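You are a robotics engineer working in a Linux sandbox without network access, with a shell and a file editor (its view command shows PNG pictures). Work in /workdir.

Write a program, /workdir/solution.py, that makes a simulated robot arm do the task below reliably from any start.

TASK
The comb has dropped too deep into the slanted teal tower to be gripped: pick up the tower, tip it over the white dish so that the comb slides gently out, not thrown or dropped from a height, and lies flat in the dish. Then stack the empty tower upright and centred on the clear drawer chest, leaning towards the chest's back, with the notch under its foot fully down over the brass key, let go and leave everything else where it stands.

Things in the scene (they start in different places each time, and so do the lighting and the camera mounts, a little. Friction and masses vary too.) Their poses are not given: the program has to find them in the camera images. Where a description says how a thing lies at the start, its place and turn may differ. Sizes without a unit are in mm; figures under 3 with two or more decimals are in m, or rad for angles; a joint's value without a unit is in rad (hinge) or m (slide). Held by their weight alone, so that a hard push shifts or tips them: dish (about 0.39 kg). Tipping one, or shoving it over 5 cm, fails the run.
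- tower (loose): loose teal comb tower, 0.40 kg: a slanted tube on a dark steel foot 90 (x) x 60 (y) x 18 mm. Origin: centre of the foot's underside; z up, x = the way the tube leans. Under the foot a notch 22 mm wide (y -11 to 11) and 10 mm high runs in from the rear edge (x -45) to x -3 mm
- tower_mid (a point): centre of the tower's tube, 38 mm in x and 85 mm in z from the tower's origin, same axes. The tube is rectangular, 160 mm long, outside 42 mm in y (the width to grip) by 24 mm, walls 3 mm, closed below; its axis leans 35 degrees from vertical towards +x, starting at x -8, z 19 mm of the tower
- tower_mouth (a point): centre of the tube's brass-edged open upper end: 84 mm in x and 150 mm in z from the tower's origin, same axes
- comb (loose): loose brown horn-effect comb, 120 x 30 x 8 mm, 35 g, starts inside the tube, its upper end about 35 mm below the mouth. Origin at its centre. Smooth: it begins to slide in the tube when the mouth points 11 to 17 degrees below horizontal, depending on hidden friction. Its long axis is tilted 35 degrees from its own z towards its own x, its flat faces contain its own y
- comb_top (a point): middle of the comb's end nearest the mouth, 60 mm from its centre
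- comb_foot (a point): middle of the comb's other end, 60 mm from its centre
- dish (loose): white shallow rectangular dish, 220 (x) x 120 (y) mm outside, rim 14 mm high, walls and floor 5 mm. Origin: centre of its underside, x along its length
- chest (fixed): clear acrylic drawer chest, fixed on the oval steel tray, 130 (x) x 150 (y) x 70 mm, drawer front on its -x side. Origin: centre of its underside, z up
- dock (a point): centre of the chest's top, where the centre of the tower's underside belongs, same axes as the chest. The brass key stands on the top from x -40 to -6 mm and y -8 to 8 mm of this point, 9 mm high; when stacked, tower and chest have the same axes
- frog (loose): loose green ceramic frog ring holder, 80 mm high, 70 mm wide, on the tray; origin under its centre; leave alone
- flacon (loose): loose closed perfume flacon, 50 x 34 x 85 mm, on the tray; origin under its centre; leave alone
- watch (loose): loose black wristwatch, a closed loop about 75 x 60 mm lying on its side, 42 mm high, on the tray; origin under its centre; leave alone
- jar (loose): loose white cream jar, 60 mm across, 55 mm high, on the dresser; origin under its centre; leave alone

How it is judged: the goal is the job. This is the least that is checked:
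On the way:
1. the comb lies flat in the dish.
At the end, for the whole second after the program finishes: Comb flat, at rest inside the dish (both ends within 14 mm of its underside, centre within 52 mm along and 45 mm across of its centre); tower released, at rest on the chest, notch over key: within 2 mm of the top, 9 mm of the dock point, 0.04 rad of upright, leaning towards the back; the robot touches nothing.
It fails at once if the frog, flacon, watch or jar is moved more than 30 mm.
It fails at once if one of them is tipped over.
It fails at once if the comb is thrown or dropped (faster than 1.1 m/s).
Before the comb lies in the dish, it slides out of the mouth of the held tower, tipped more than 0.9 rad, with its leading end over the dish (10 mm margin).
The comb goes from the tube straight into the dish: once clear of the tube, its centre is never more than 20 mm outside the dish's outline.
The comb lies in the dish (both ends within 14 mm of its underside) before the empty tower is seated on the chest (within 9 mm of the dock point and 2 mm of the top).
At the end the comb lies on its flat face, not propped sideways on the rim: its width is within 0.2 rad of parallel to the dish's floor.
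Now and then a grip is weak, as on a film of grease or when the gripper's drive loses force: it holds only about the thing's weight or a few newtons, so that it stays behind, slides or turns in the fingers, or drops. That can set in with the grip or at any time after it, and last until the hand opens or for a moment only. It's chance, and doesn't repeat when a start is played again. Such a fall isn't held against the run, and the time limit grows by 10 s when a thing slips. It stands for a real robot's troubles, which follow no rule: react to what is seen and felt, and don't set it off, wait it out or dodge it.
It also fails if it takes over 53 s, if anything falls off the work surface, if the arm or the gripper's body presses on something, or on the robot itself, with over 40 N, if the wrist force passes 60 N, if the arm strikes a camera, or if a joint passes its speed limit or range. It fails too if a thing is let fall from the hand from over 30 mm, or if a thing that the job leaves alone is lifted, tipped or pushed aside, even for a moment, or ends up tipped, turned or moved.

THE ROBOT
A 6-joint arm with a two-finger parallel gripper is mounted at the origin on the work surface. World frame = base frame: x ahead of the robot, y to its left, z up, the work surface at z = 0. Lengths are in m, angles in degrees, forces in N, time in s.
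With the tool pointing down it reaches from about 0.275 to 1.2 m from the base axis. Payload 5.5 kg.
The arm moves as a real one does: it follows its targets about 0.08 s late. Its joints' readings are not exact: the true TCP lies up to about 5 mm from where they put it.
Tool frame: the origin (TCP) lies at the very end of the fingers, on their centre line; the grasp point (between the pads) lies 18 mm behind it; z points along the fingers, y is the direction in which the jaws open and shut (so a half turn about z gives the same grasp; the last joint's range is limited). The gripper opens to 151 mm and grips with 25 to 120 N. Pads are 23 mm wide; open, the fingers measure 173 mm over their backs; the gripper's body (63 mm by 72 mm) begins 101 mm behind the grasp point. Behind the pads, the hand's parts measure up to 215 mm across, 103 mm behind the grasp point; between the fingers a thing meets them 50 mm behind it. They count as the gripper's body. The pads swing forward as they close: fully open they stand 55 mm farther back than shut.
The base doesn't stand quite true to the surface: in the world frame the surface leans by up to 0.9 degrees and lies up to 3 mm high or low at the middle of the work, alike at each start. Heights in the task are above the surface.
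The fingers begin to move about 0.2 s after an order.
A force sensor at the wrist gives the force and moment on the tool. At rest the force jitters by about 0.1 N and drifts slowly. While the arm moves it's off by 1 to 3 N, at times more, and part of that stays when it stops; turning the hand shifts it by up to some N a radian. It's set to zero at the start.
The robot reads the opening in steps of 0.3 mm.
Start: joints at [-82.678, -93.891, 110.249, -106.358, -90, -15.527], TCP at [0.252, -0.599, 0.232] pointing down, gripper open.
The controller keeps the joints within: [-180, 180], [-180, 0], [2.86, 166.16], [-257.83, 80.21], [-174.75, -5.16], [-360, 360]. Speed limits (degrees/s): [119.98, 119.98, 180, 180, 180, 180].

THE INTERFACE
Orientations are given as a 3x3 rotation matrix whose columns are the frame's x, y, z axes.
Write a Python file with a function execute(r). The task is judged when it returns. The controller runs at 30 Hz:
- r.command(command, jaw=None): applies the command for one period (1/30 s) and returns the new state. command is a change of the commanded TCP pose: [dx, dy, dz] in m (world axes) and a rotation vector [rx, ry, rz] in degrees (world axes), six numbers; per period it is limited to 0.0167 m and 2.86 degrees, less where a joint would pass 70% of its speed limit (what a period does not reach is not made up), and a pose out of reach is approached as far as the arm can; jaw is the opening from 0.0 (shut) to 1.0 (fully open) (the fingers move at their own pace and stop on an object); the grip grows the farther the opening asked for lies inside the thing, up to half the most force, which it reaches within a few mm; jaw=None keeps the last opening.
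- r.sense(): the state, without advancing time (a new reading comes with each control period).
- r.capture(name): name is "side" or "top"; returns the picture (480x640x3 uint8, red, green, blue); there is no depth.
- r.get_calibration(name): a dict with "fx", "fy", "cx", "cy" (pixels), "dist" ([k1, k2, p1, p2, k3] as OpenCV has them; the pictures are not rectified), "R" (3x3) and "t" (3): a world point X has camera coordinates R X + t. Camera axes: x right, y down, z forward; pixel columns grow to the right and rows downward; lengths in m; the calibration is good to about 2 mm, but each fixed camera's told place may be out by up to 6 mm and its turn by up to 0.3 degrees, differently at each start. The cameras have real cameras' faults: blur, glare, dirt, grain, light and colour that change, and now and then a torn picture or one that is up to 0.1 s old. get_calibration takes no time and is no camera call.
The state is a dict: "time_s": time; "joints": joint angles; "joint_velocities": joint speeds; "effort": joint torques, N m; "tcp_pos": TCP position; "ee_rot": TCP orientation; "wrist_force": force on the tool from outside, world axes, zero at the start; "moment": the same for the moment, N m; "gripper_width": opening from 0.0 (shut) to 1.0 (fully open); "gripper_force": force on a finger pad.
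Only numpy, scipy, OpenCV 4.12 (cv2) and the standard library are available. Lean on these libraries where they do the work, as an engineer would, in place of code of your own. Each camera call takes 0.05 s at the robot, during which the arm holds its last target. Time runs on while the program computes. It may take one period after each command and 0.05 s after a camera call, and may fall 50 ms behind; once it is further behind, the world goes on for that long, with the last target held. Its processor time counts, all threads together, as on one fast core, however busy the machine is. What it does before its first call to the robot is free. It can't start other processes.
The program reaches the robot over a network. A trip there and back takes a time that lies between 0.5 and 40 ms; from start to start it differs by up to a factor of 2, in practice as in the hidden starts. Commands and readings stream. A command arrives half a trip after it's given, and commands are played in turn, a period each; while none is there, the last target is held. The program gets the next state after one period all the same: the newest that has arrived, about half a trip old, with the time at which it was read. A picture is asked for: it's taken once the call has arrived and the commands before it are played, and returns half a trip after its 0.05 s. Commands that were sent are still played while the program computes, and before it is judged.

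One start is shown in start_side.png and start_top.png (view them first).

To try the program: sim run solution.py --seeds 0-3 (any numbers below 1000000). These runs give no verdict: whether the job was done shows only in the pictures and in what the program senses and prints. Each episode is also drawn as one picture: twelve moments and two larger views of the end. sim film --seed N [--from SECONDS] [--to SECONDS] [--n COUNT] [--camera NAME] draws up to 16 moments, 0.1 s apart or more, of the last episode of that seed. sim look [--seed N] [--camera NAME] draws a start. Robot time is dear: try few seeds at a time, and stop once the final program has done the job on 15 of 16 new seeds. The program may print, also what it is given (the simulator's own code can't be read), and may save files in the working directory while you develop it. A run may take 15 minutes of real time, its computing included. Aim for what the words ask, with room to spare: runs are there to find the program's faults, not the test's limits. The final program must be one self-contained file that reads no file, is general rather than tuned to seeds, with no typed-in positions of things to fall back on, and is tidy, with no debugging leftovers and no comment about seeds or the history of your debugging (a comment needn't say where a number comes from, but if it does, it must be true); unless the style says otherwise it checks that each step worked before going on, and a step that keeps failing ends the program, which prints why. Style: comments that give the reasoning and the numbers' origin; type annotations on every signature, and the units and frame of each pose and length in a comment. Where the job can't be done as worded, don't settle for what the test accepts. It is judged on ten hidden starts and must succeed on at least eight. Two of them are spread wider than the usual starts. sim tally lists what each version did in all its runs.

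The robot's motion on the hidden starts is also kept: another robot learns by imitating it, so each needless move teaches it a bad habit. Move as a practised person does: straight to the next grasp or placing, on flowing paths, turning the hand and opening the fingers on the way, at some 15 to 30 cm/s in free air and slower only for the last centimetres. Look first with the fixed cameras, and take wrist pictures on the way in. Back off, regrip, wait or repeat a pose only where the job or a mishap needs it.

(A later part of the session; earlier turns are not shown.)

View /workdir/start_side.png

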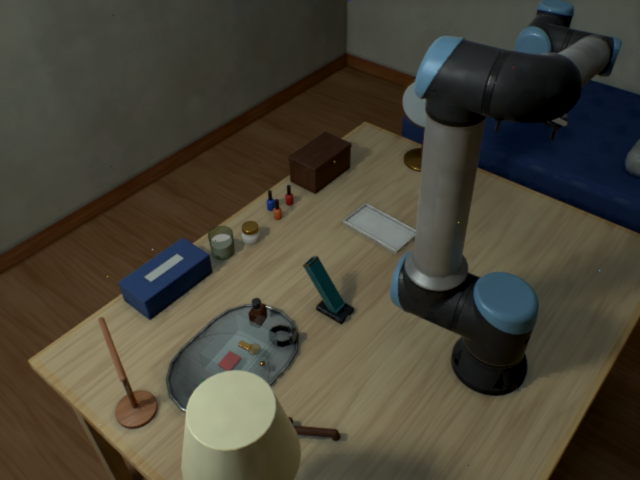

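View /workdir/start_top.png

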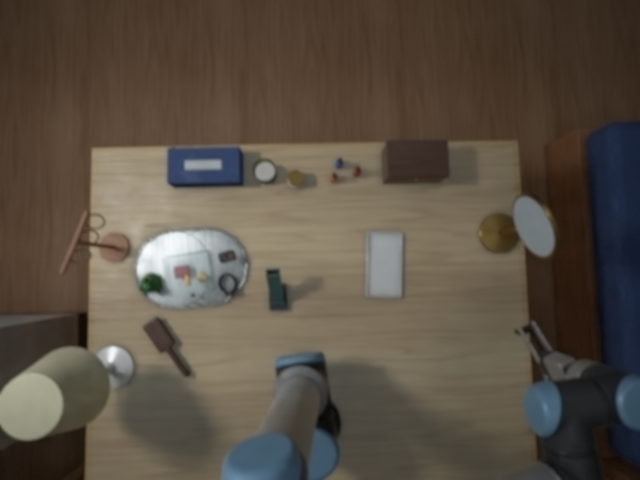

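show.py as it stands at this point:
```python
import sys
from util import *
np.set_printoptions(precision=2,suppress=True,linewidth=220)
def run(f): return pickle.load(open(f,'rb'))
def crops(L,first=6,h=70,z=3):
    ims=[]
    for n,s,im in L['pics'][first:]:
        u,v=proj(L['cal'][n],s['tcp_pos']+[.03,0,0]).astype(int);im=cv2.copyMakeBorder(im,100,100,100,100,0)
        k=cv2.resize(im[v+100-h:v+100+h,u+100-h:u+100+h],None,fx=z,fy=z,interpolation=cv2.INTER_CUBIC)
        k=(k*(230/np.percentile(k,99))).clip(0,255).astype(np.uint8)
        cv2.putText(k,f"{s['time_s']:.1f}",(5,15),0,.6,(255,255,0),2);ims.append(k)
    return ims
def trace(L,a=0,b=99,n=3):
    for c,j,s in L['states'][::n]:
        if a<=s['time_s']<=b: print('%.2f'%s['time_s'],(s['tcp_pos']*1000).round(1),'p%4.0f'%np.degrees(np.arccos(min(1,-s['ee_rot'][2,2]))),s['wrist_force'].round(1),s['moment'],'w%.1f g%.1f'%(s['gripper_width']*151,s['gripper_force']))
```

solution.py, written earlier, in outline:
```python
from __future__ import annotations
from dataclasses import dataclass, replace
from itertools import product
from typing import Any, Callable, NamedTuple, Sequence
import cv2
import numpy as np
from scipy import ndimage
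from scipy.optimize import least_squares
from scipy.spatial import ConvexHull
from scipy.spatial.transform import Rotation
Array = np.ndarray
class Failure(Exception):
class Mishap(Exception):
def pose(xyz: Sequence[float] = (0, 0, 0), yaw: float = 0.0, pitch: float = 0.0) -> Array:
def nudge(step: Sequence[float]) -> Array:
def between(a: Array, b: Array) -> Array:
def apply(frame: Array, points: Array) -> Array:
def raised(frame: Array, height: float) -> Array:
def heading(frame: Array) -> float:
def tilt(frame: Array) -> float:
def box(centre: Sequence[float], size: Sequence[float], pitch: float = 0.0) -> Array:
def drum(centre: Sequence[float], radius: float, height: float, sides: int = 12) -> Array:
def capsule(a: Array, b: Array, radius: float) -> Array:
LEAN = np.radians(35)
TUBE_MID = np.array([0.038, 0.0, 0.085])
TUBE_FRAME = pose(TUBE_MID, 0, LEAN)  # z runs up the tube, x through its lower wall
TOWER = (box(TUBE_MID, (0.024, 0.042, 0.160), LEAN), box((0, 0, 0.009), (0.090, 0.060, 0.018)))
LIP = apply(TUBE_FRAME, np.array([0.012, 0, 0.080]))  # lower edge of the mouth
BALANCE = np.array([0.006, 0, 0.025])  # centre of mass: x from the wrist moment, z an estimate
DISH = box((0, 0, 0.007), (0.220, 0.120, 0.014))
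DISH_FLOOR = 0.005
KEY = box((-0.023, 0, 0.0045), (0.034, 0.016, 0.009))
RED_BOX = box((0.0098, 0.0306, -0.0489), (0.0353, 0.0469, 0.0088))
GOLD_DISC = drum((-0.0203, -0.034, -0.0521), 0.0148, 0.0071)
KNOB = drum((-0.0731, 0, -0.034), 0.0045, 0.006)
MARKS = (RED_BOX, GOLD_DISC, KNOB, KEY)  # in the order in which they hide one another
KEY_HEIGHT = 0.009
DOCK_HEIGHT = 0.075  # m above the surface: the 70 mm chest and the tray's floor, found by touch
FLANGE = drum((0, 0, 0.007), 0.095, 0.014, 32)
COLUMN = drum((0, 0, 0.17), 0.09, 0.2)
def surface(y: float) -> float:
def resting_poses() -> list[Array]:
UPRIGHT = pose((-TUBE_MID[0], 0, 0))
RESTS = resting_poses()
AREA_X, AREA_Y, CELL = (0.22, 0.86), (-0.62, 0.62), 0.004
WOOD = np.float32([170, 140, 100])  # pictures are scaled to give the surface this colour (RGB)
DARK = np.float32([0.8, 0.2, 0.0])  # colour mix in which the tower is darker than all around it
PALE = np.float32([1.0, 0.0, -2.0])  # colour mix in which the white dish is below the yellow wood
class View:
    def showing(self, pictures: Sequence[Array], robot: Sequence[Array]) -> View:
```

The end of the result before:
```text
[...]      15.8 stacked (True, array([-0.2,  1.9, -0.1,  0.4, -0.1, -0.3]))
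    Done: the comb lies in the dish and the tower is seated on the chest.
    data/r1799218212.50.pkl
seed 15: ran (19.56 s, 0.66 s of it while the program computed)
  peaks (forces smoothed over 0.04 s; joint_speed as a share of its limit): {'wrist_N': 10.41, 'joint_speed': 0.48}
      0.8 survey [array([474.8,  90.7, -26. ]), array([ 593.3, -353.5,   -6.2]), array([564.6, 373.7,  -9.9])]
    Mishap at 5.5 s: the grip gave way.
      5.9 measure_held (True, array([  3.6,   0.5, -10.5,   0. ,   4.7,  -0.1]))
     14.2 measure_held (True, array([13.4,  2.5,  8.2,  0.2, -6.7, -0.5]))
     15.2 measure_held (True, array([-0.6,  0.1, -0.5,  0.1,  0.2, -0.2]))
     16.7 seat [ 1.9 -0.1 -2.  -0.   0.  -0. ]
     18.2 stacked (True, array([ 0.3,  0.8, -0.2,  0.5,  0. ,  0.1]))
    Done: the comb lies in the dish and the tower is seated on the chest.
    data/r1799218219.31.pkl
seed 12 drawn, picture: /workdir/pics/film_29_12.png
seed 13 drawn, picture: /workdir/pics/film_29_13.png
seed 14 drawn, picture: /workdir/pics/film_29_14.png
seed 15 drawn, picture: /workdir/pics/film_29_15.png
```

```bash
cd /workdir; python3 -c "
from show import *
L=run('data/r1799218227.92.pkl');trace(L,4.6,5.6,2);trace(L,5.6,15,6);print()
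ims=crops(L,4,55)
L=run('data/r1799218212.50.pkl');trace(L,4.8,6.3,1);print();ims+=crops(L,4,55)
L=run('data/r1799218219.31.pkl');trace(L,5,6.3,1);trace(L,6.3,14,8);ims+=crops(L,4,55)
save('t',tile(ims,6))"
```

View /workdir/pics/t.png

```text
4.66 [481.   41.3  35.7] p  20 [ 0.5 -0.4 -0. ] [-0.33  1.05  0.02] w45.1 g0.0
4.72 [481.5  41.1  36.3] p  20 [ 1.6 -0.6  2.4] [-0.3   0.44 -0.07] w40.5 g62.4
4.79 [481.5  41.1  36.3] p  20 [ 1.7 -0.9  3.9] [-0.26  0.16 -0.09] w40.5 g62.6
4.86 [481.5  41.1  36.3] p  20 [ 1.9 -0.9  3.4] [-0.27  0.12 -0.09] w40.5 g62.6
4.92 [481.4  41.2  36.4] p  20 [ 1.6 -0.7  0.3] [-0.41  0.65 -0.08] w40.5 g62.3
4.99 [480.7  41.4  36.9] p  20 [ 0.  -0.4 -5.2] [-0.47  1.65  0.03] w40.5 g62.0
5.06 [480.3  41.6  39.8] p  20 [ 0.3 -0.6 -5.8] [-0.47  1.62  0.02] w40.5 g61.9
5.12 [480.2  41.7  46.1] p  20 [ 0.5 -0.6 -5.7] [-0.5   1.6   0.01] w40.5 g61.9
5.19 [480.2  41.9  55.6] p  20 [ 0.6 -1.  -4.7] [-0.68  1.58 -0.06] w40.5 g61.9
5.26 [479.9  43.9  67. ] p  20 [-0.6 -2.5 -3.6] [-0.97  1.52 -0.15] w40.5 g61.9
5.33 [478.8  49.8  76.9] p  19 [-0.1 -3.5 -1.9] [-0.99  1.34 -0.16] w40.5 g62.0
5.39 [476.6  60.5  82.6] p  17 [-0.2 -2.9 -1.8] [-0.71  1.14 -0.08] w40.5 g62.0
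5.46 [473.7  74.3  84.1] p  15 [-0.3  0.2 -2.8] [-0.45  1.03 -0.  ] w40.5 g62.0
5.53 [470.4  89.   83.7] p  12 [ 0.2 -0.7 -3.2] [-0.36  0.89  0.02] w40.5 g61.9
5.59 [467.  103.9  83. ] p  10 [ 0.1  0.6 -3.7] [-0.33  0.7   0.02] w40.5 g61.9
5.79 [457.3 148.1  81. ] p   4 [ 0.6 -0.1 -4. ] [-0.33  0.08  0.01] w40.5 g61.9
5.99 [447.6 192.2  79.1] p   7 [ 1.   0.2 -2.2] [-0.37 -0.53  0.01] w40.5 g61.9
6.19 [438.  236.4  77.1] p  14 [ 1.  -0.  -3.4] [-0.47 -1.12 -0.01] w40.5 g62.0
6.39 [428.3 280.5  75.2] p  21 [ 2.9 -0.2 -4.6] [-0.79 -2.6  -0.07] w40.2 g63.9
6.59 [418.8 323.8  73.1] p  29 [ 1.   1.3 -3.3] [-0.55 -2.1  -0.12] w40.2 g63.8
6.79 [414.1 347.8  67.4] p  37 [ 1.4  0.5 -3.8] [-0.78 -2.69 -0.14] w40.2 g63.8
6.99 [414.8 350.2  60.3] p  43 [ 1.2 -0.9 -3.8] [-1.13 -3.11 -0.  ] w40.2 g63.9
7.19 [416.3 349.6  55.8] p  49 [ 0.9 -0.3 -3.9] [-1.27 -3.46  0.  ] w40.2 g63.9
7.39 [418.4 348.9  55.5] p  53 [ 0.9 -0.6 -3.7] [-1.32 -3.59 -0.01] w40.2 g63.9
7.59 [420.6 348.1  58.1] p  56 [ 0.9 -0.7 -4. ] [-1.38 -3.76  0.  ] w40.2 g63.9
7.79 [422.8 347.3  63.4] p  59 [ 1.2 -0.1 -3.5] [-1.41 -3.83 -0.01] w40.2 g63.9
7.99 [423.8 347.   65.8] p  60 [ 0.9 -0.6 -4. ] [-1.43 -3.88 -0.  ] w40.2 g64.0
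8.19 [423.8 347.   66. ] p  60 [ 0.8 -0.3 -3.7] [-1.42 -3.85 -0.01] w40.2 g64.0
8.39 [422.5 347.5  66. ] p  60 [ 2.3 -0.8 -4.9] [-1.61 -4.37  0.01] w40.2 g64.2
8.59 [408.  352.8  66.4] p  60 [ 1.2 -0.3 -4.1] [-1.41 -3.83 -0.  ] w40.2 g64.2
8.79 [387.2 360.2  66.9] p  60 [ 0.9 -0.  -3.3] [-1.38 -3.79 -0.03] w40.2 g64.3
8.99 [366.6 367.7  67.5] p  60 [ 0.5 -1.  -3.6] [-1.4  -3.77 -0.01] w40.2 g64.3
9.19 [346.4 374.7  73.4] p  59 [ 0.2  0.1 -7.1] [-1.54 -4.19 -0.01] w40.2 g64.3
9.39 [340.3 375.2 106.8] p  53 [-0.3  1.1 -3.3] [-1.05 -3.36 -0.24] w40.2 g64.2
9.59 [349.7 348.8 130.3] p  45 [ 0.1  0.9 -1.7] [-0.93 -2.82 -0.12] w40.2 g64.1
9.79 [368.1 304.5 134.1] p  37 [ 1.   0.2 -1.8] [-0.96 -2.65 -0.  ] w40.2 g64.1
9.99 [387.1 259.6 137. ] p  29 [ 0.4  0.1 -3.2] [-0.79 -2.14 -0.01] w40.2 g64.1
10.19 [406.1 214.7 139.9] p  21 [ 0.6  0.3 -3.1] [-0.6  -1.61 -0.  ] w40.2 g64.0
10.39 [425.  169.8 142.8] p  13 [ 0.5 -0.7 -2.8] [-0.41 -1.02  0.  ] w40.2 g64.0
10.59 [444.  124.9 145.7] p   5 [ 0.1 -1.  -2.6] [-0.23 -0.42  0.01] w40.2 g64.0
10.79 [463.   80.  148.5] p   3 [ 0.6 -0.2 -3.8] [-0.04  0.2   0.01] w40.2 g64.0
10.99 [482.   34.8 151.3] p  11 [-1.  -0.2 -3.7] [0.18 0.87 0.02] w40.2 g64.0
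11.19 [502.7 -14.3 153.4] p  17 [ 0.3  0.2 -3.6] [0.32 1.36 0.01] w40.2 g64.0
11.39 [525.3 -67.9 154.4] p  20 [ 0.4 -0.2 -3.6] [ 0.33  1.54 -0.  ] w40.2 g64.0
11.59 [ 548.7 -123.2  154.8] p  20 [-0.   0.1 -3.8] [0.32 1.5  0.  ] w40.2 g64.0
11.79 [ 572.1 -178.5  154.8] p  20 [ 0.2  0.2 -3. ] [0.33 1.51 0.  ] w40.2 g64.0
11.99 [ 594.1 -230.3  153.7] p  20 [ 2.1 -3.1 -2.6] [-0.17  1.18 -0.15] w40.2 g64.0
12.19 [ 601.  -247.4  135.4] p  20 [ 0.5 -0.5 -4.7] [ 0.26  1.58 -0.03] w40.2 g64.0
12.39 [ 601.  -247.3  129.5] p  20 [ 0.1  0.  -3.5] [ 0.32  1.5  -0.  ] w40.2 g64.0
12.78 [ 601.1 -247.3  129.7] p  20 [-0.   0.  -3.7] [0.32 1.53 0.  ] w40.2 g64.0
12.97 [ 599.8 -247.3  132.8] p  18 [-0.3  0.6 -3.8] [0.33 1.44 0.  ] w40.2 g64.0
13.18 [ 598.1 -248.   140.6] p  13 [ 0.6 -0.5 -3.2] [0.21 0.93 0.01] w40.2 g64.0
13.38 [ 597.4 -248.2  144.1] p  11 [ 0.7 -0.3 -3.2] [0.17 0.8  0.01] w40.2 g64.0
13.76 [ 597.1 -248.1  144. ] p  11 [ 0.5 -0.4 -3.4] [0.18 0.85 0.01] w40.2 g64.0
13.96 [ 596.7 -247.9  141. ] p  11 [ 0.6 -0.5 -2.9] [0.17 0.79 0.01] w40.2 g64.0
14.16 [ 595.2 -246.8  131.7] p  12 [ 0.4  0.1 -3.9] [0.2  0.91 0.  ] w40.2 g64.0
14.36 [ 594.7 -246.4  126.3] p  12 [ 0.8 -0.3 -3.8] [ 0.19  0.88 -0.  ] w40.2 g64.0
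14.56 [ 594.8 -246.5  123.6] p  12 [ 0.7  0.1 -3.8] [0.19 0.88 0.  ] w40.2 g64.0
14.76 [ 594.8 -246.5  120.8] p  12 [ 0.5 -0.4 -3.6] [0.19 0.88 0.  ] w40.2 g64.0
14.96 [ 595.3 -246.8  118.7] p  12 [-0.3  1.9  9. ] [0.78 0.66 0.08] w40.2 g65.2

4.80 [527.2 -14.5  35.6] p  20 [ 0.   0.4 -0.2] [-0.45  1.    0.01] w55.8 g0.0
4.83 [527.2 -14.5  35.6] p  20 [ 0.1  0.4 -0.1] [-0.45  1.01  0.  ] w50.3 g0.0
4.87 [527.2 -14.5  35.6] p  20 [-0.   0.3 -0.1] [-0.44  1.01  0.01] w45.1 g0.0
4.90 [527.4 -14.5  35.7] p  20 [-3.9  0.3 15.8] [1.05 0.99 0.3 ] w40.5 g55.6
4.93 [527.6 -14.7  36. ] p  20 [1.5 0.4 2.1] [-0.14  0.51 -0.03] w40.5 g62.1
4.97 [527.6 -14.7  36. ] p  20 [1.4 0.3 3.3] [-0.15  0.18 -0.07] w40.5 g62.1
5.00 [527.6 -14.7  36. ] p  20 [1.5 0.4 3.3] [-0.13  0.24 -0.06] w40.5 g62.1
5.03 [527.6 -14.7  36. ] p  20 [1.6 0.2 3.5] [-0.12  0.24 -0.07] w40.5 g62.1
5.07 [527.6 -14.7  36. ] p  20 [1.6 0.4 3.2] [-0.14  0.22 -0.07] w40.5 g62.1
5.10 [527.6 -14.7  36. ] p  20 [2.  0.  1.7] [-0.32  0.25 -0.12] w40.5 g62.1
5.13 [527.5 -14.6  36.1] p  20 [ 1.5 -0.1 -0.8] [-0.55  0.75 -0.09] w40.5 g61.7
5.17 [527.2 -14.5  36.2] p  20 [ 1.5  0.8 -3.8] [-0.43  1.16  0.02] w40.5 g61.4
5.20 [526.9 -14.4  36.7] p  20 [-0.1  0.1 -5.9] [-0.72  1.69  0.02] w40.5 g61.2
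5.23 [526.6 -14.2  37.7] p  20 [-0.   0.2 -6.3] [-0.7   1.72  0.02] w40.5 g60.9
5.27 [526.5 -14.1  39.6] p  20 [ 0.1  0.2 -5.4] [-0.61  1.5   0.02] w41.0 g37.1
5.30 [526.5 -14.1  42.4] p  20 [ -0.4  -1.6 -13.7] [-1.56  2.56 -0.14] w40.2 g69.0
5.33 [526.4 -14.1  45.9] p  20 [-1.  -0.2 -6.7] [-0.81  1.92  0.01] w40.2 g68.5
5.37 [526.4 -14.1  50.1] p  20 [ 0.3 -0.4 -5.3] [-0.72  1.64  0.01] w40.2 g68.5
5.40 [526.5 -14.1  54.4] p  20 [-0.1 -0.2 -4.6] [-0.64  1.49  0.01] w40.2 g68.5
5.43 [526.6 -14.   58.4] p  20 [-0.6 -0.4 -4. ] [-0.66  1.43 -0.01] w40.2 g68.5
5.47 [526.6 -13.9  61.7] p  20 [-0.3 -0.1 -3. ] [-0.61  1.41  0.01] w40.2 g68.5
5.50 [526.6 -13.7  64.2] p  20 [-0.3  0.5 -2.9] [-0.55  1.4   0.02] w40.2 g68.5
5.53 [526.6 -13.6  65.6] p  20 [ 0.3  0.3 -3.4] [-0.57  1.36  0.01] w40.2 g68.5
5.57 [526.5 -13.5  66.3] p  20 [ 0.5  0.  -4.2] [-0.61  1.43  0.  ] w40.2 g68.5
5.60 [526.4 -13.4  66.5] p  20 [ 0.2  0.1 -4.9] [-0.62  1.5   0.01] w40.2 g68.5
5.63 [526.3 -13.3  66.5] p  20 [ 0.   0.3 -5.2] [-0.63  1.54  0.02] w40.2 g68.5
5.67 [526.2 -13.3  66.4] p  20 [ 0.1  0.1 -5.3] [-0.64  1.53  0.02] w40.2 g68.5
5.88 [526.1 -13.2  66.2] p  20 [-0.   0.1 -5.2] [-0.64  1.53  0.01] w40.2 g68.5
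5.92 [526.1 -13.2  66.2] p  20 [ 0.1  0.2 -5.2] [-0.65  1.52  0.01] w40.2 g68.5
5.95 [526.1 -13.2  66.3] p  20 [ 0.1 -0.  -5.2] [-0.66  1.54  0.  ] w40.2 g68.5
5.98 [526.  -13.2  66.4] p  20 [ 0.2  0.1 -5.7] [-0.67  1.55  0.01] w40.2 g68.5
6.02 [526.  -13.1  66.7] p  20 [ 0.1 -0.1 -5.7] [-0.68  1.56  0.  ] w40.2 g68.5
6.05 [525.9 -13.1  67.4] p  20 [ 0.2 -0.2 -6.2] [-0.7   1.58 -0.  ] w40.2 g68.5
6.08 [525.9 -13.1  68.7] p  20 [ 0.3  0.3 -6.4] [-0.71  1.61  0.  ] w40.2 g68.6
6.12 [525.8 -13.   70.6] p  20 [-0.3 -0.1 -7. ] [-0.78  1.63 -0.02] w40.2 g68.6
6.15 [525.6 -12.9  73.3] p  20 [-0.3 -0.5 -7. ] [-0.86  1.62 -0.04] w40.2 g68.6
6.18 [525.4 -12.5  76.6] p  19 [-0.  -0.7 -6.4] [-0.97  1.58 -0.07] w40.2 g68.5
6.22 [524.9 -11.7  80.2] p  19 [-0.1 -1.8 -5. ] [-1.06  1.47 -0.11] w40.2 g68.6
6.25 [524.  -10.2  83.4] p  19 [-0.2 -1.9 -4.4] [-1.1   1.37 -0.14] w40.2 g68.6
6.28 [522.7  -7.9  85.9] p  18 [-0.8 -1.7 -3.7] [-1.08  1.27 -0.14] w40.2 g68.6

5.01 [494.7  81.2  36.6] p  20 [-0.3  0.3  5. ] [0.13 0.31 0.04] w38.9 g61.6
5.04 [494.6  81.3  36.6] p  20 [-0.   0.1  5.1] [0.08 0.16 0.04] w38.9 g61.6
5.08 [494.6  81.3  36.6] p  20 [0.2 0.  5.5] [0.09 0.17 0.05] w38.9 g61.5
5.11 [494.6  81.3  36.6] p  20 [0.  0.1 5.5] [0.1  0.19 0.04] w38.9 g61.6
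5.14 [494.6  81.3  36.6] p  20 [-0.   0.   5.4] [0.09 0.19 0.05] w38.9 g61.6
5.17 [494.6  81.3  36.5] p  20 [0.8 0.1 4.3] [0.1  0.01 0.1 ] w38.9 g61.5
5.21 [494.6  81.3  36.6] p  20 [ 1.  -0.1  3.2] [0.14 0.08 0.09] w38.9 g61.4
5.24 [494.5  81.3  36.6] p  20 [ 0.9 -0.2  0.5] [0.31 0.58 0.06] w38.9 g60.3
5.28 [494.1  81.3  36.6] p  20 [-0.4 -0.3 -3.5] [ 0.59  1.36 -0.  ] w40.5 g34.5
5.31 [493.7  81.4  37. ] p  20 [-0.3  0.1 -3.9] [0.62 1.39 0.01] w40.5 g33.6
5.34 [493.5  81.4  38.2] p  20 [ 0.2 -0.3 -4. ] [0.59 1.35 0.01] w40.5 g31.3
5.38 [493.4  81.4  39.9] p  20 [-0.4 -0.1 -4.1] [0.71 1.43 0.01] w38.4 g68.0
5.41 [493.4  81.4  42.1] p  20 [-0.2 -0.  -3.7] [0.71 1.54 0.01] w38.4 g67.8
5.44 [493.4  81.4  44.4] p  20 [-0.5 -0.2 -3. ] [ 0.66  1.45 -0.  ] w38.4 g67.9
5.47 [493.5  81.4  46.5] p  20 [-0.8  0.2 -2.4] [0.63 1.39 0.01] w38.4 g67.9
5.51 [493.6  81.4  48.2] p  20 [-0.3  0.1 -2.1] [0.62 1.36 0.01] w38.4 g67.9
5.54 [493.8  81.4  49.3] p  20 [-0.2 -0.  -2.3] [0.63 1.33 0.01] w38.4 g67.9
5.58 [493.8  81.4  49.8] p  20 [-0.5  0.5 -3. ] [0.64 1.38 0.02] w38.4 g67.9
5.61 [493.7  81.4  50. ] p  20 [-0.5  0.2 -3.5] [0.66 1.42 0.01] w38.4 g67.9
5.64 [493.7  81.4  50. ] p  20 [-0.4  0.4 -3.6] [0.66 1.44 0.  ] w38.4 g67.9
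5.67 [493.6  81.4  50. ] p  20 [-0.3  0.2 -3.8] [0.67 1.47 0.  ] w38.4 g67.9
5.89 [493.5  81.4  49.9] p  20 [-0.4  0.2 -3.5] [0.66 1.44 0.01] w38.4 g67.9
5.92 [493.5  81.4  49.9] p  20 [-0.4 -0.  -3.6] [0.67 1.44 0.01] w38.4 g67.9
5.96 [493.5  81.4  49.9] p  20 [-0.3  0.2 -3.9] [0.69 1.45 0.  ] w38.4 g67.9
5.99 [493.4  81.4  50. ] p  20 [-0.3  0.4 -4. ] [0.68 1.47 0.01] w38.4 g67.9
6.03 [493.4  81.4  50.3] p  20 [-0.4  0.5 -4.2] [0.69 1.47 0.02] w38.4 g67.9
6.06 [493.3  81.4  51.1] p  20 [-0.6  0.3 -4.5] [0.72 1.49 0.02] w38.4 g67.9
6.09 [493.3  81.4  52.3] p  20 [-0.5  0.4 -5.2] [0.72 1.52 0.01] w38.4 g67.9
6.12 [493.2  81.4  54.3] p  20 [-0.5  0.3 -5.4] [0.74 1.55 0.01] w38.4 g67.9
6.16 [493.1  81.4  57. ] p  20 [-0.3  0.1 -5.1] [0.73 1.55 0.02] w38.4 g67.9
6.19 [493.1  81.4  60.6] p  20 [-0.2  0.3 -4.9] [0.75 1.54 0.02] w38.4 g67.9
6.22 [493.1  81.4  65. ] p  20 [-0.2  0.7 -4.7] [0.84 1.54 0.04] w38.4 g67.9
6.26 [493.1  81.1  70.1] p  20 [ 0.1  1.3 -4.2] [0.94 1.54 0.08] w38.4 g67.9
6.29 [493.1  80.3  75.7] p  20 [-0.9  2.  -3.5] [1.11 1.52 0.13] w38.4 g67.9
6.39 [493.   71.3  91.3] p  19 [-1.   2.7 -1.6] [1.25 1.36 0.19] w38.4 g68.0
6.66 [489.9   6.8  97. ] p  12 [-0.3 -0.3 -3.2] [0.41 0.84 0.01] w38.4 g67.9
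6.92 [486.3 -63.6  94.3] p   4 [-0.3  0.3 -4. ] [0.21 0.23 0.  ] w38.4 g67.9
7.19 [ 482.7 -134.    91.6] p   5 [ 0.5 -0.3 -4. ] [ 0.04 -0.42  0.02] w38.4 g67.9
7.46 [ 479.2 -204.3   88.9] p  13 [-0.1 -0.3 -3.1] [-0.09 -1.06  0.01] w38.4 g67.9
7.72 [ 475.6 -274.6   86.1] p  21 [-0.3 -0.5 -3.7] [-0.2  -1.69  0.02] w38.4 g67.9
7.99 [ 473.7 -332.5   80.9] p  30 [-0.7 -2.  -3. ] [-0.69 -2.29  0.24] w38.4 g68.0
8.26 [ 476.6 -341.2   70.3] p  39 [-0.2  0.1 -3.2] [-0.34 -3.02  0.01] w38.4 g68.0
8.53 [ 480.4 -341.5   64.6] p  46 [-0.4 -0.5 -3.6] [-0.38 -3.45 -0.01] w38.4 g68.0
8.79 [ 484.4 -342.    65.6] p  50 [-0.3 -0.2 -3.7] [-0.41 -3.7  -0.01] w38.4 g68.0
9.06 [ 488.3 -342.4   71.7] p  54 [ 0.1 -0.3 -3.3] [-0.43 -3.85  0.  ] w38.4 g68.1
9.32 [ 489.4 -342.6   73.7] p  55 [-0.4 -0.2 -3. ] [-0.41 -3.74 -0.01] w38.4 g68.1
9.59 [ 489.1 -342.6   73.7] p  55 [ 0.1 -0.1 -3.3] [-0.44 -3.88  0.01] w38.4 g68.1
9.86 [ 472.5 -340.8   74.1] p  55 [ 0.2  0.5 -2.9] [-0.43 -3.86 -0.  ] w38.4 g68.1
10.12 [ 443.4 -337.6   74.9] p  55 [-0.8 -0.2 -2.8] [-0.43 -3.8  -0.01] w38.4 g68.2
10.39 [ 414.  -334.3   76.7] p  55 [-0.8  0.3 -5.1] [-0.47 -4.11  0.01] w38.4 g68.2
10.66 [ 399.6 -330.6  114.8] p  49 [-0.7 -1.  -2.9] [-0.62 -3.35  0.28] w38.4 g68.2
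10.93 [ 407.9 -286.3  141.8] p  38 [ 0.2 -0.6 -2.7] [-0.36 -2.76  0.03] w38.4 g68.1
11.19 [ 424.7 -221.1  146. ] p  28 [-0.2  0.7 -2. ] [-0.25 -2.21  0.01] w38.4 g68.1
11.46 [ 441.7 -156.1  150.2] p  19 [-0.2 -0.7 -2.7] [-0.15 -1.48 -0.  ] w38.4 g68.1
11.72 [458.8 -91.1 154.4] p   9 [-0.7 -1.  -2.7] [-0.06 -0.7   0.  ] w38.4 g68.1
11.99 [475.8 -26.1 158.5] p   1 [-1.6 -0.8 -2.5] [0.03 0.08 0.  ] w38.4 g68.1
12.26 [492.8  38.9 162.6] p  11 [-0.2 -0.2 -3.2] [ 0.12  0.88 -0.01] w38.4 g68.1
12.53 [510.3 106.2 166.3] p  20 [-0.6 -1.3 -3.3] [ 0.18  1.61 -0.02] w38.4 g68.1
12.79 [529.6 180.8 168.1] p  24 [-0.7  0.7 -4.1] [0.28 1.92 0.  ] w38.4 g68.1
13.06 [550.1 258.1 168.4] p  25 [-0.2 -0.2 -2.8] [0.29 1.88 0.01] w38.4 g68.1
13.32 [569.9 333.6 168.4] p  25 [-0.   0.8 -2.9] [0.56 1.79 0.13] w38.4 g68.1
13.59 [579.4 370.1 161.5] p  25 [-0.2  0.8 -4.1] [0.51 1.85 0.1 ] w38.4 g68.1
```

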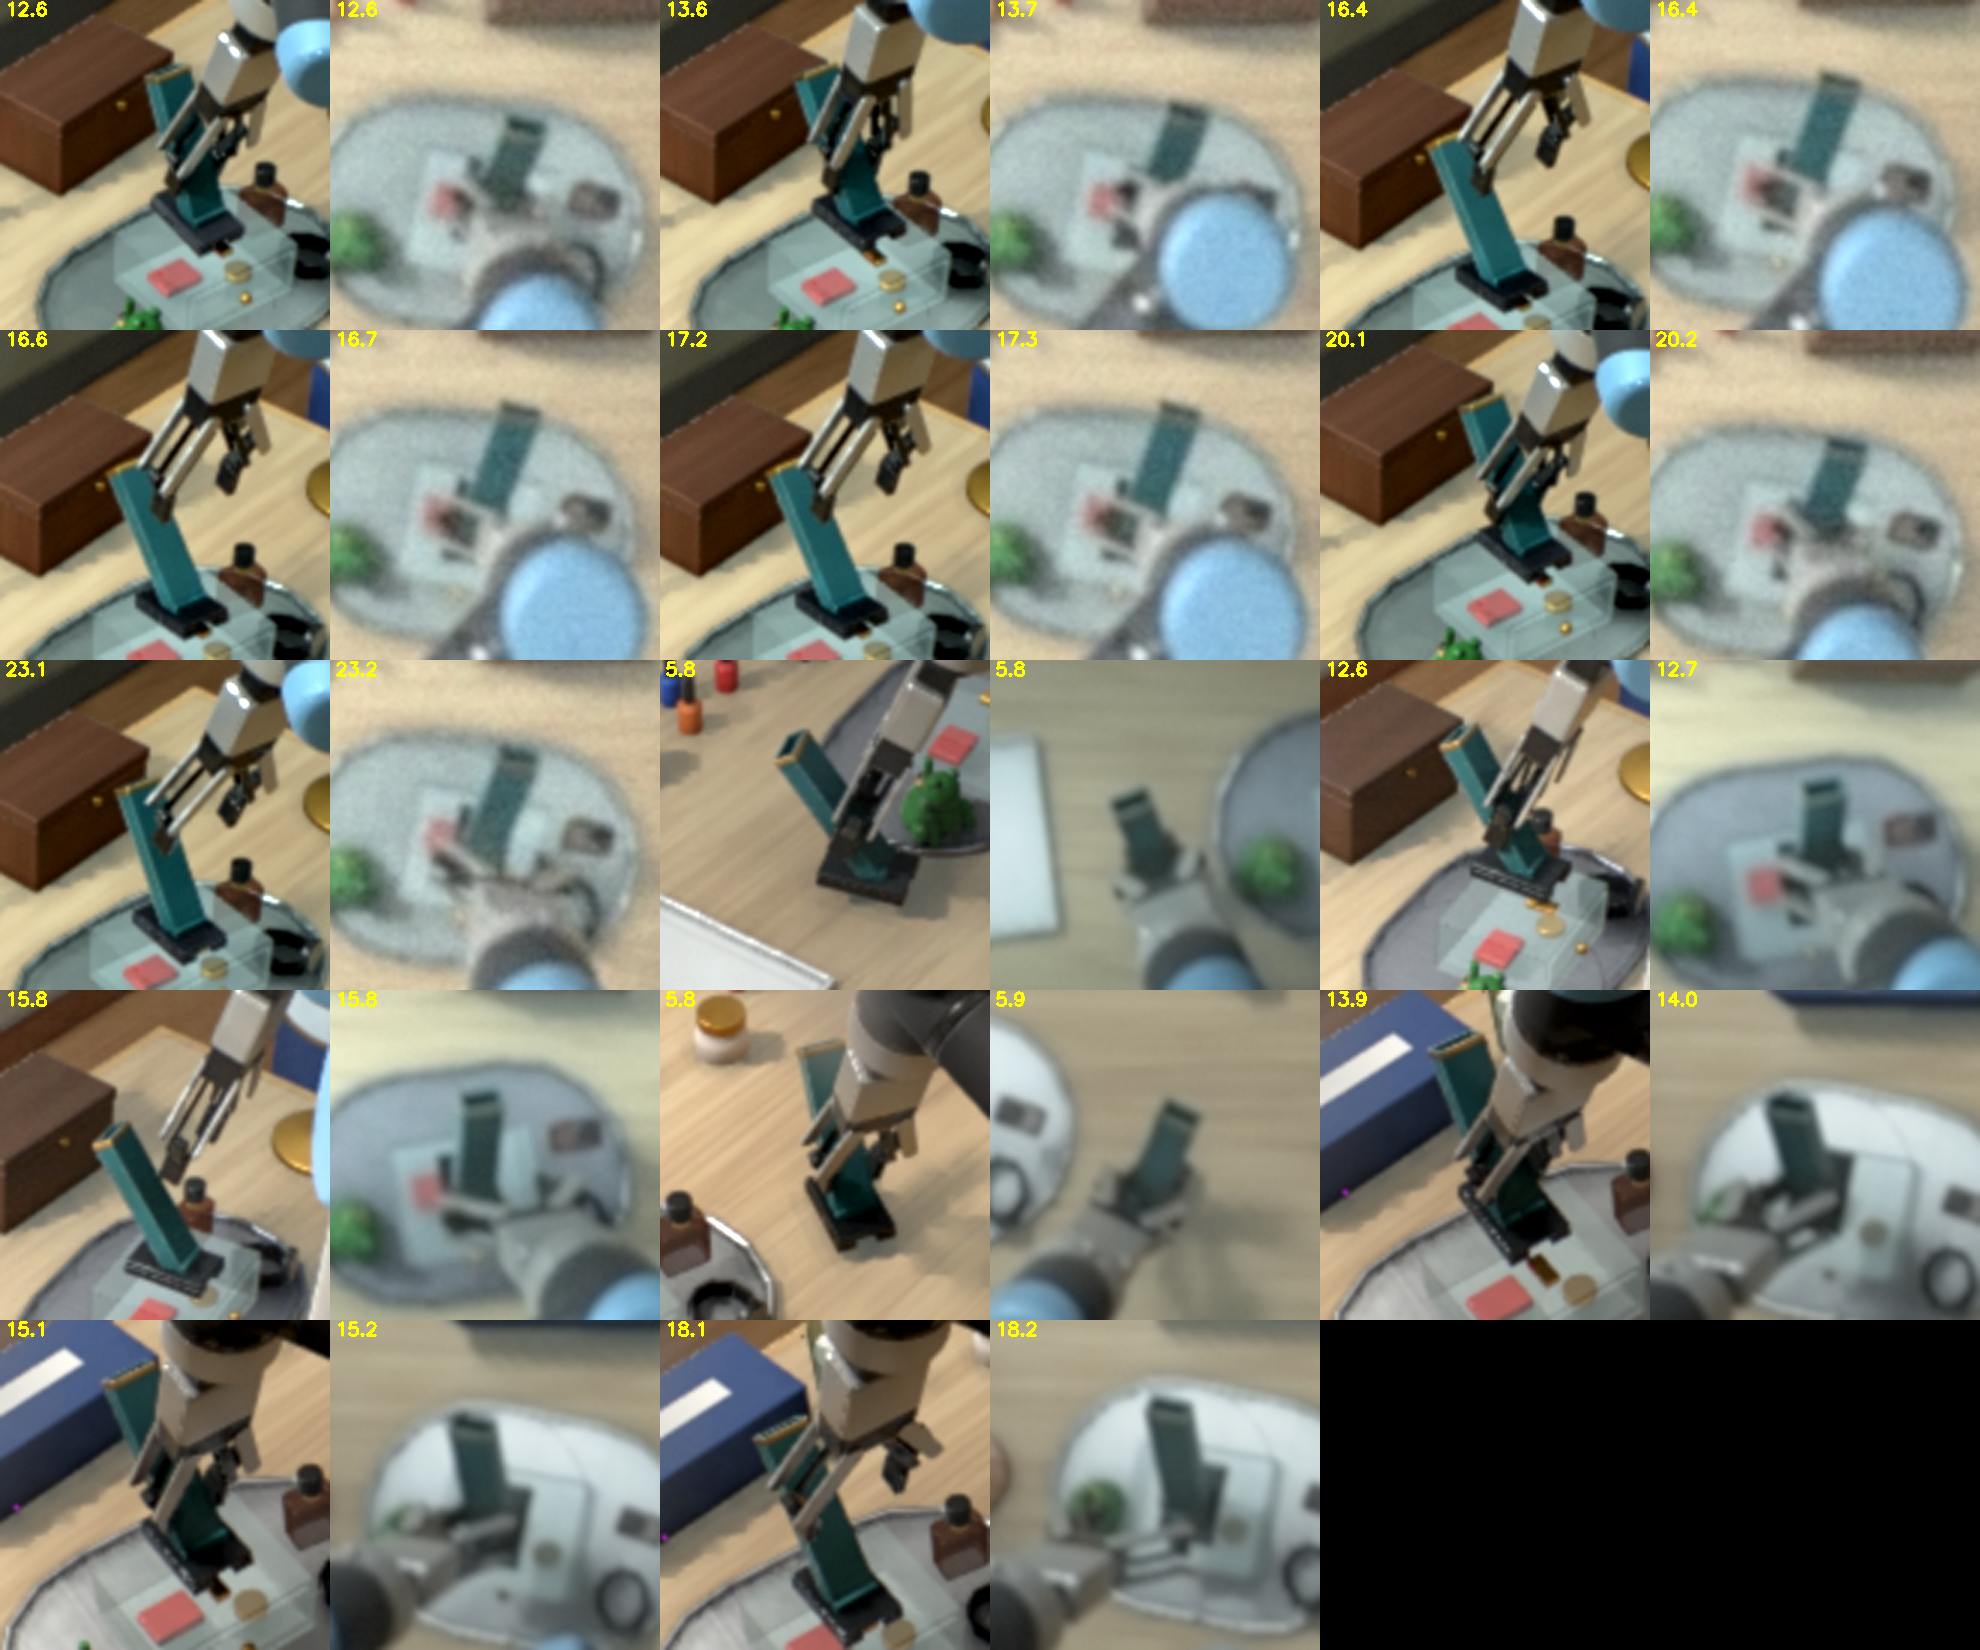

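```bash
cd /workdir; python3 -c "
from show import *
L=run('data/r1799218227.92.pkl');trace(L,6.2,6.5,1)
for f in sorted(glob.glob('data/r*')):
  L=run(f);S=[s for c,j,s in L['states'] if j==0];g=np.array([s['gripper_force'] for s in S]);t=np.array([s['time_s'] for s in S]);k=np.argmax(g>55)+4
  d=np.diff(g[k:]);i=np.argsort(-abs(d))[:4];print(f,[(round(t[k+1+j],1).item(),round(d[j],1).item()) for j in i])
"
cat > t9.py <<'E'
from show import *
from solution import *
import solution as S
np.set_printoptions(precision=1)
def H(s): T=np.eye(4);T[:3,:3]=s['ee_rot'];T[:3,3]=s['tcp_pos'];return T
class R:
    def __init__(s,L): s.L=L;s.st=L['pics'][0][1];s.q={n:[p[2] for p in L['pics'] if p[0]==n and p[1]['time_s']<1.2] for n in('side','top')};s.i=0
    def sense(s): return s.st
    def get_calibration(s,n): return s.L['cal'][n]
    def capture(s,n): s.i+=1;return s.q[n][s.i%len(s.q[n])]
def at(j,L,i):
    j.arm.state=L['pics'][i][1];j.views=[v.showing([L['pics'][i+k][2]],j.arm.parts()) for k,v in enumerate(j.views)];return j.views
if __name__=='__main__':
  A=[]
  for fn in sorted(glob.glob('data/r*')):
    L=run(fn);j=Job(R(L));side,top=j.views
    red=RED_BOX.mean(0);ft=fit_marks(top,j.dock,2.7)
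    e_red=apply(ft.frame,red)-apply(j.dock,red)
    tw=fit_outline([replace(top,slack=0)],DARK,TOWER,j.tower,LEVEL).frame;e_tw=tw[:3,3]-j.tower[:3,3]
    ds=fit_outline([side],PALE,[DISH],j.dish,LEVEL).frame;dt=fit_outline([replace(top,slack=0)],PALE,[DISH],j.dish,LEVEL).frame
    V=at(j,L,len(L['pics'])-2)
    a=fit_outline(V[:1],DARK,TOWER,j.dock,(.005,.005,0,0,0,.05));b=fit_outline([replace(V[1],slack=0)],DARK,TOWER,a.frame,(.005,.005,0,0,0,0))
    e=b.frame[:3,3]-a.frame[:3,3]
    print(fn[-10:],(j.dock[:2,3]*1000),'end',between(j.dock,a.frame)[[0,1,5]]*[1000,1000,57],'truth',e[:2]*1000,'red',e_red[:2]*1000,'yaw %.1f'%np.degrees(heading(ft.frame)-heading(j.dock)),'tower',e_tw[:2]*1000,'dish',(dt-ds)[:2,3]*1000,'%.2f %.2f'%(a.support,b.support))
E
python3 t9.py
```

```text
6.22 [436.4 243.7  76.8] p  15 [ 1.  -0.3 -2.4] [-0.48 -1.21  0.01] w40.5 g62.0
6.26 [434.7 251.1  76.5] p  16 [ 1.  -0.1 -3.5] [-0.51 -1.3  -0.  ] w40.5 g62.0
6.29 [433.1 258.4  76.2] p  18 [ 0.9 -0.2 -3.3] [-0.54 -1.18 -0.01] w40.5 g61.7
6.33 [431.5 265.8  75.8] p  19 [-0.2 -0.  -2.7] [-0.48 -1.11  0.02] w40.5 g60.6
6.36 [429.9 273.2  75.5] p  20 [ 5.5 -1.6 -7.3] [-1.18 -3.84 -0.08] w40.2 g63.7
6.39 [428.3 280.5  75.2] p  21 [ 2.9 -0.2 -4.6] [-0.79 -2.6  -0.07] w40.2 g63.9
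6.42 [426.7 287.9  74.9] p  23 [ 1.3 -0.8 -4.1] [-0.68 -2.05 -0.03] w40.2 g63.8
6.46 [425.  295.2  74.5] p  24 [ 1.  -0.3 -3.9] [-0.67 -1.93 -0.02] w40.2 g63.8
6.49 [423.4 302.6  74.2] p  25 [ 1.6 -0.4 -3.7] [-0.67 -1.94 -0.01] w40.2 g63.8
data/r1799217303.55.pkl [(5.5, 0.3), (8.3, -0.3), (5.4, -0.2), (16.0, 0.2)]
data/r1799217376.02.pkl [(5.3, -0.4), (5.3, -0.3), (15.6, 0.2), (15.6, 0.2)]
data/r1799217376.72.pkl [(5.3, -0.3), (5.2, -0.3), (5.2, -0.2), (8.0, -0.1)]
data/r1799217376.85.pkl [(5.4, -0.4), (5.4, -0.4), (5.4, -0.2), (15.6, 0.2)]
data/r1799217377.21.pkl [(6.0, -0.4), (6.0, 0.4), (8.5, -0.3), (15.4, 0.3)]
data/r1799217412.64.pkl [(5.8, 0.4), (5.8, -0.4), (8.8, -0.3), (9.9, -0.2)]
data/r1799217412.76.pkl [(5.7, -0.4), (5.7, -0.3), (15.9, 0.3), (16.0, 0.2)]
data/r1799217413.79.pkl [(5.3, -0.5), (5.3, -0.2), (15.2, 0.2), (15.2, 0.2)]
data/r1799217418.28.pkl [(5.5, 36.6), (5.3, -31.8), (5.5, -0.7), (5.5, -0.3)]
data/r1799218206.56.pkl [(14.0, 0.6), (14.0, 0.6), (4.7, -0.4), (4.7, -0.2)]
data/r1799218212.50.pkl [(5.3, 31.9), (5.3, -23.8), (14.3, 0.9), (5.3, -0.5)]
data/r1799218219.31.pkl [(5.4, 36.7), (5.3, -25.8), (5.3, -2.3), (5.2, -1.2)]
data/r1799218227.92.pkl [(18.6, -64.9), (19.1, 57.7), (19.1, 3.9), (6.4, 3.1)]
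303.55.pkl [ 562.4 -360. ] end [ 2.  -0.9 -1.2] truth [ 0.6 -2.1] red [ 0.3 -0.3] yaw -0.6 tower [-1.  -3.4] dish [-3.3 -7.3] 0.92 0.72
376.02.pkl [609.8 361.4] end [ 4.6 -1.1  0.2] truth [-2.  -2.4] red [ 0.5 -0.8] yaw -1.1 tower [-5.2 -3. ] dish [-7.4 -2.5] 0.68 0.85
376.72.pkl [ 593.  -328.6] end [ 2.6 -0.9 -0.5] truth [0.2 0.5] red [ 0.2 -0.3] yaw -0.5 tower [-0.4  2.1] dish [-5.3  6.4] 0.92 0.55
376.85.pkl [ 557.3 -287.8] end [ 2.3 -0.6  0.6] truth [-0.4  0.1] red [ 0.1 -0.1] yaw -0.1 tower [0.5 1.6] dish [-3.7 -4.7] 0.86 0.55
377.21.pkl [ 522.6 -194.7] end [ 2.2 -1.4 -1.6] truth [-1.8  0.8] red [-0. -0.] yaw -0.0 tower [-2.3 -0.3] dish [-6.1  4.7] 0.92 0.65
412.64.pkl [563.4 378.6] end [ 2.9 -0.5  0.6] truth [ 0.2 -2.4] red [ 0.9 -0.9] yaw -1.6 tower [-1.1 -1. ] dish [-4.2  0.8] 0.67 0.83
412.76.pkl [ 528.9 -216.5] end [ 2.  -0.3  0. ] truth [ 0.5 -1.4] red [ 0.4 -0.5] yaw -0.8 tower [0.2 4.8] dish [-2.3 11.7] 0.87 0.57
413.79.pkl [581.8 304.6] end [ 4.3 -1.  -0.4] truth [-0.2 -1.8] red [ 0.4 -0.6] yaw -1.0 tower [-0.7 -3.1] dish [-3.1 -3.9] 0.73 0.83
418.28.pkl [492.1 395.9] end [ 5.6 -1.6 -0.6] truth [-1.7 -3.3] red [ 0.8 -1.2] yaw -1.8 tower [-1.3 -2.7] dish [-1.1 -1.6] 0.93 0.90
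206.56.pkl [ 581.8 -332.4] end [ 1.3  0.6 -0.2] truth [-0. -0.] red [-0.1  0.2] yaw 0.3 tower [2.4 1.4] dish [-10.3  -1.2] 0.89 0.50
212.50.pkl [ 565.2 -267.9] end [-0.3  1.7 -0.7] truth [-0.3  0.3] red [-0.1  0.1] yaw 0.2 tower [-1.  -0.1] dish [-3.9  5. ] 0.85 0.55
219.31.pkl [564.6 373.7] end [ 0.2  0.7 -0.1] truth [ 0.5 -1.2] red [-0.4  0.7] yaw 1.1 tower [ 13.1 -10.5] dish [-0.1 -0.7] 0.70 0.95
227.92.pkl [ 578.7 -242.3] end [-1.8  2.7 -0.5] truth [ 2.3 -1.4] red [ 0.1 -0.2] yaw -0.2 tower [-2.4  2. ] dish [-3.5  1.2] 0.82 0.52
```

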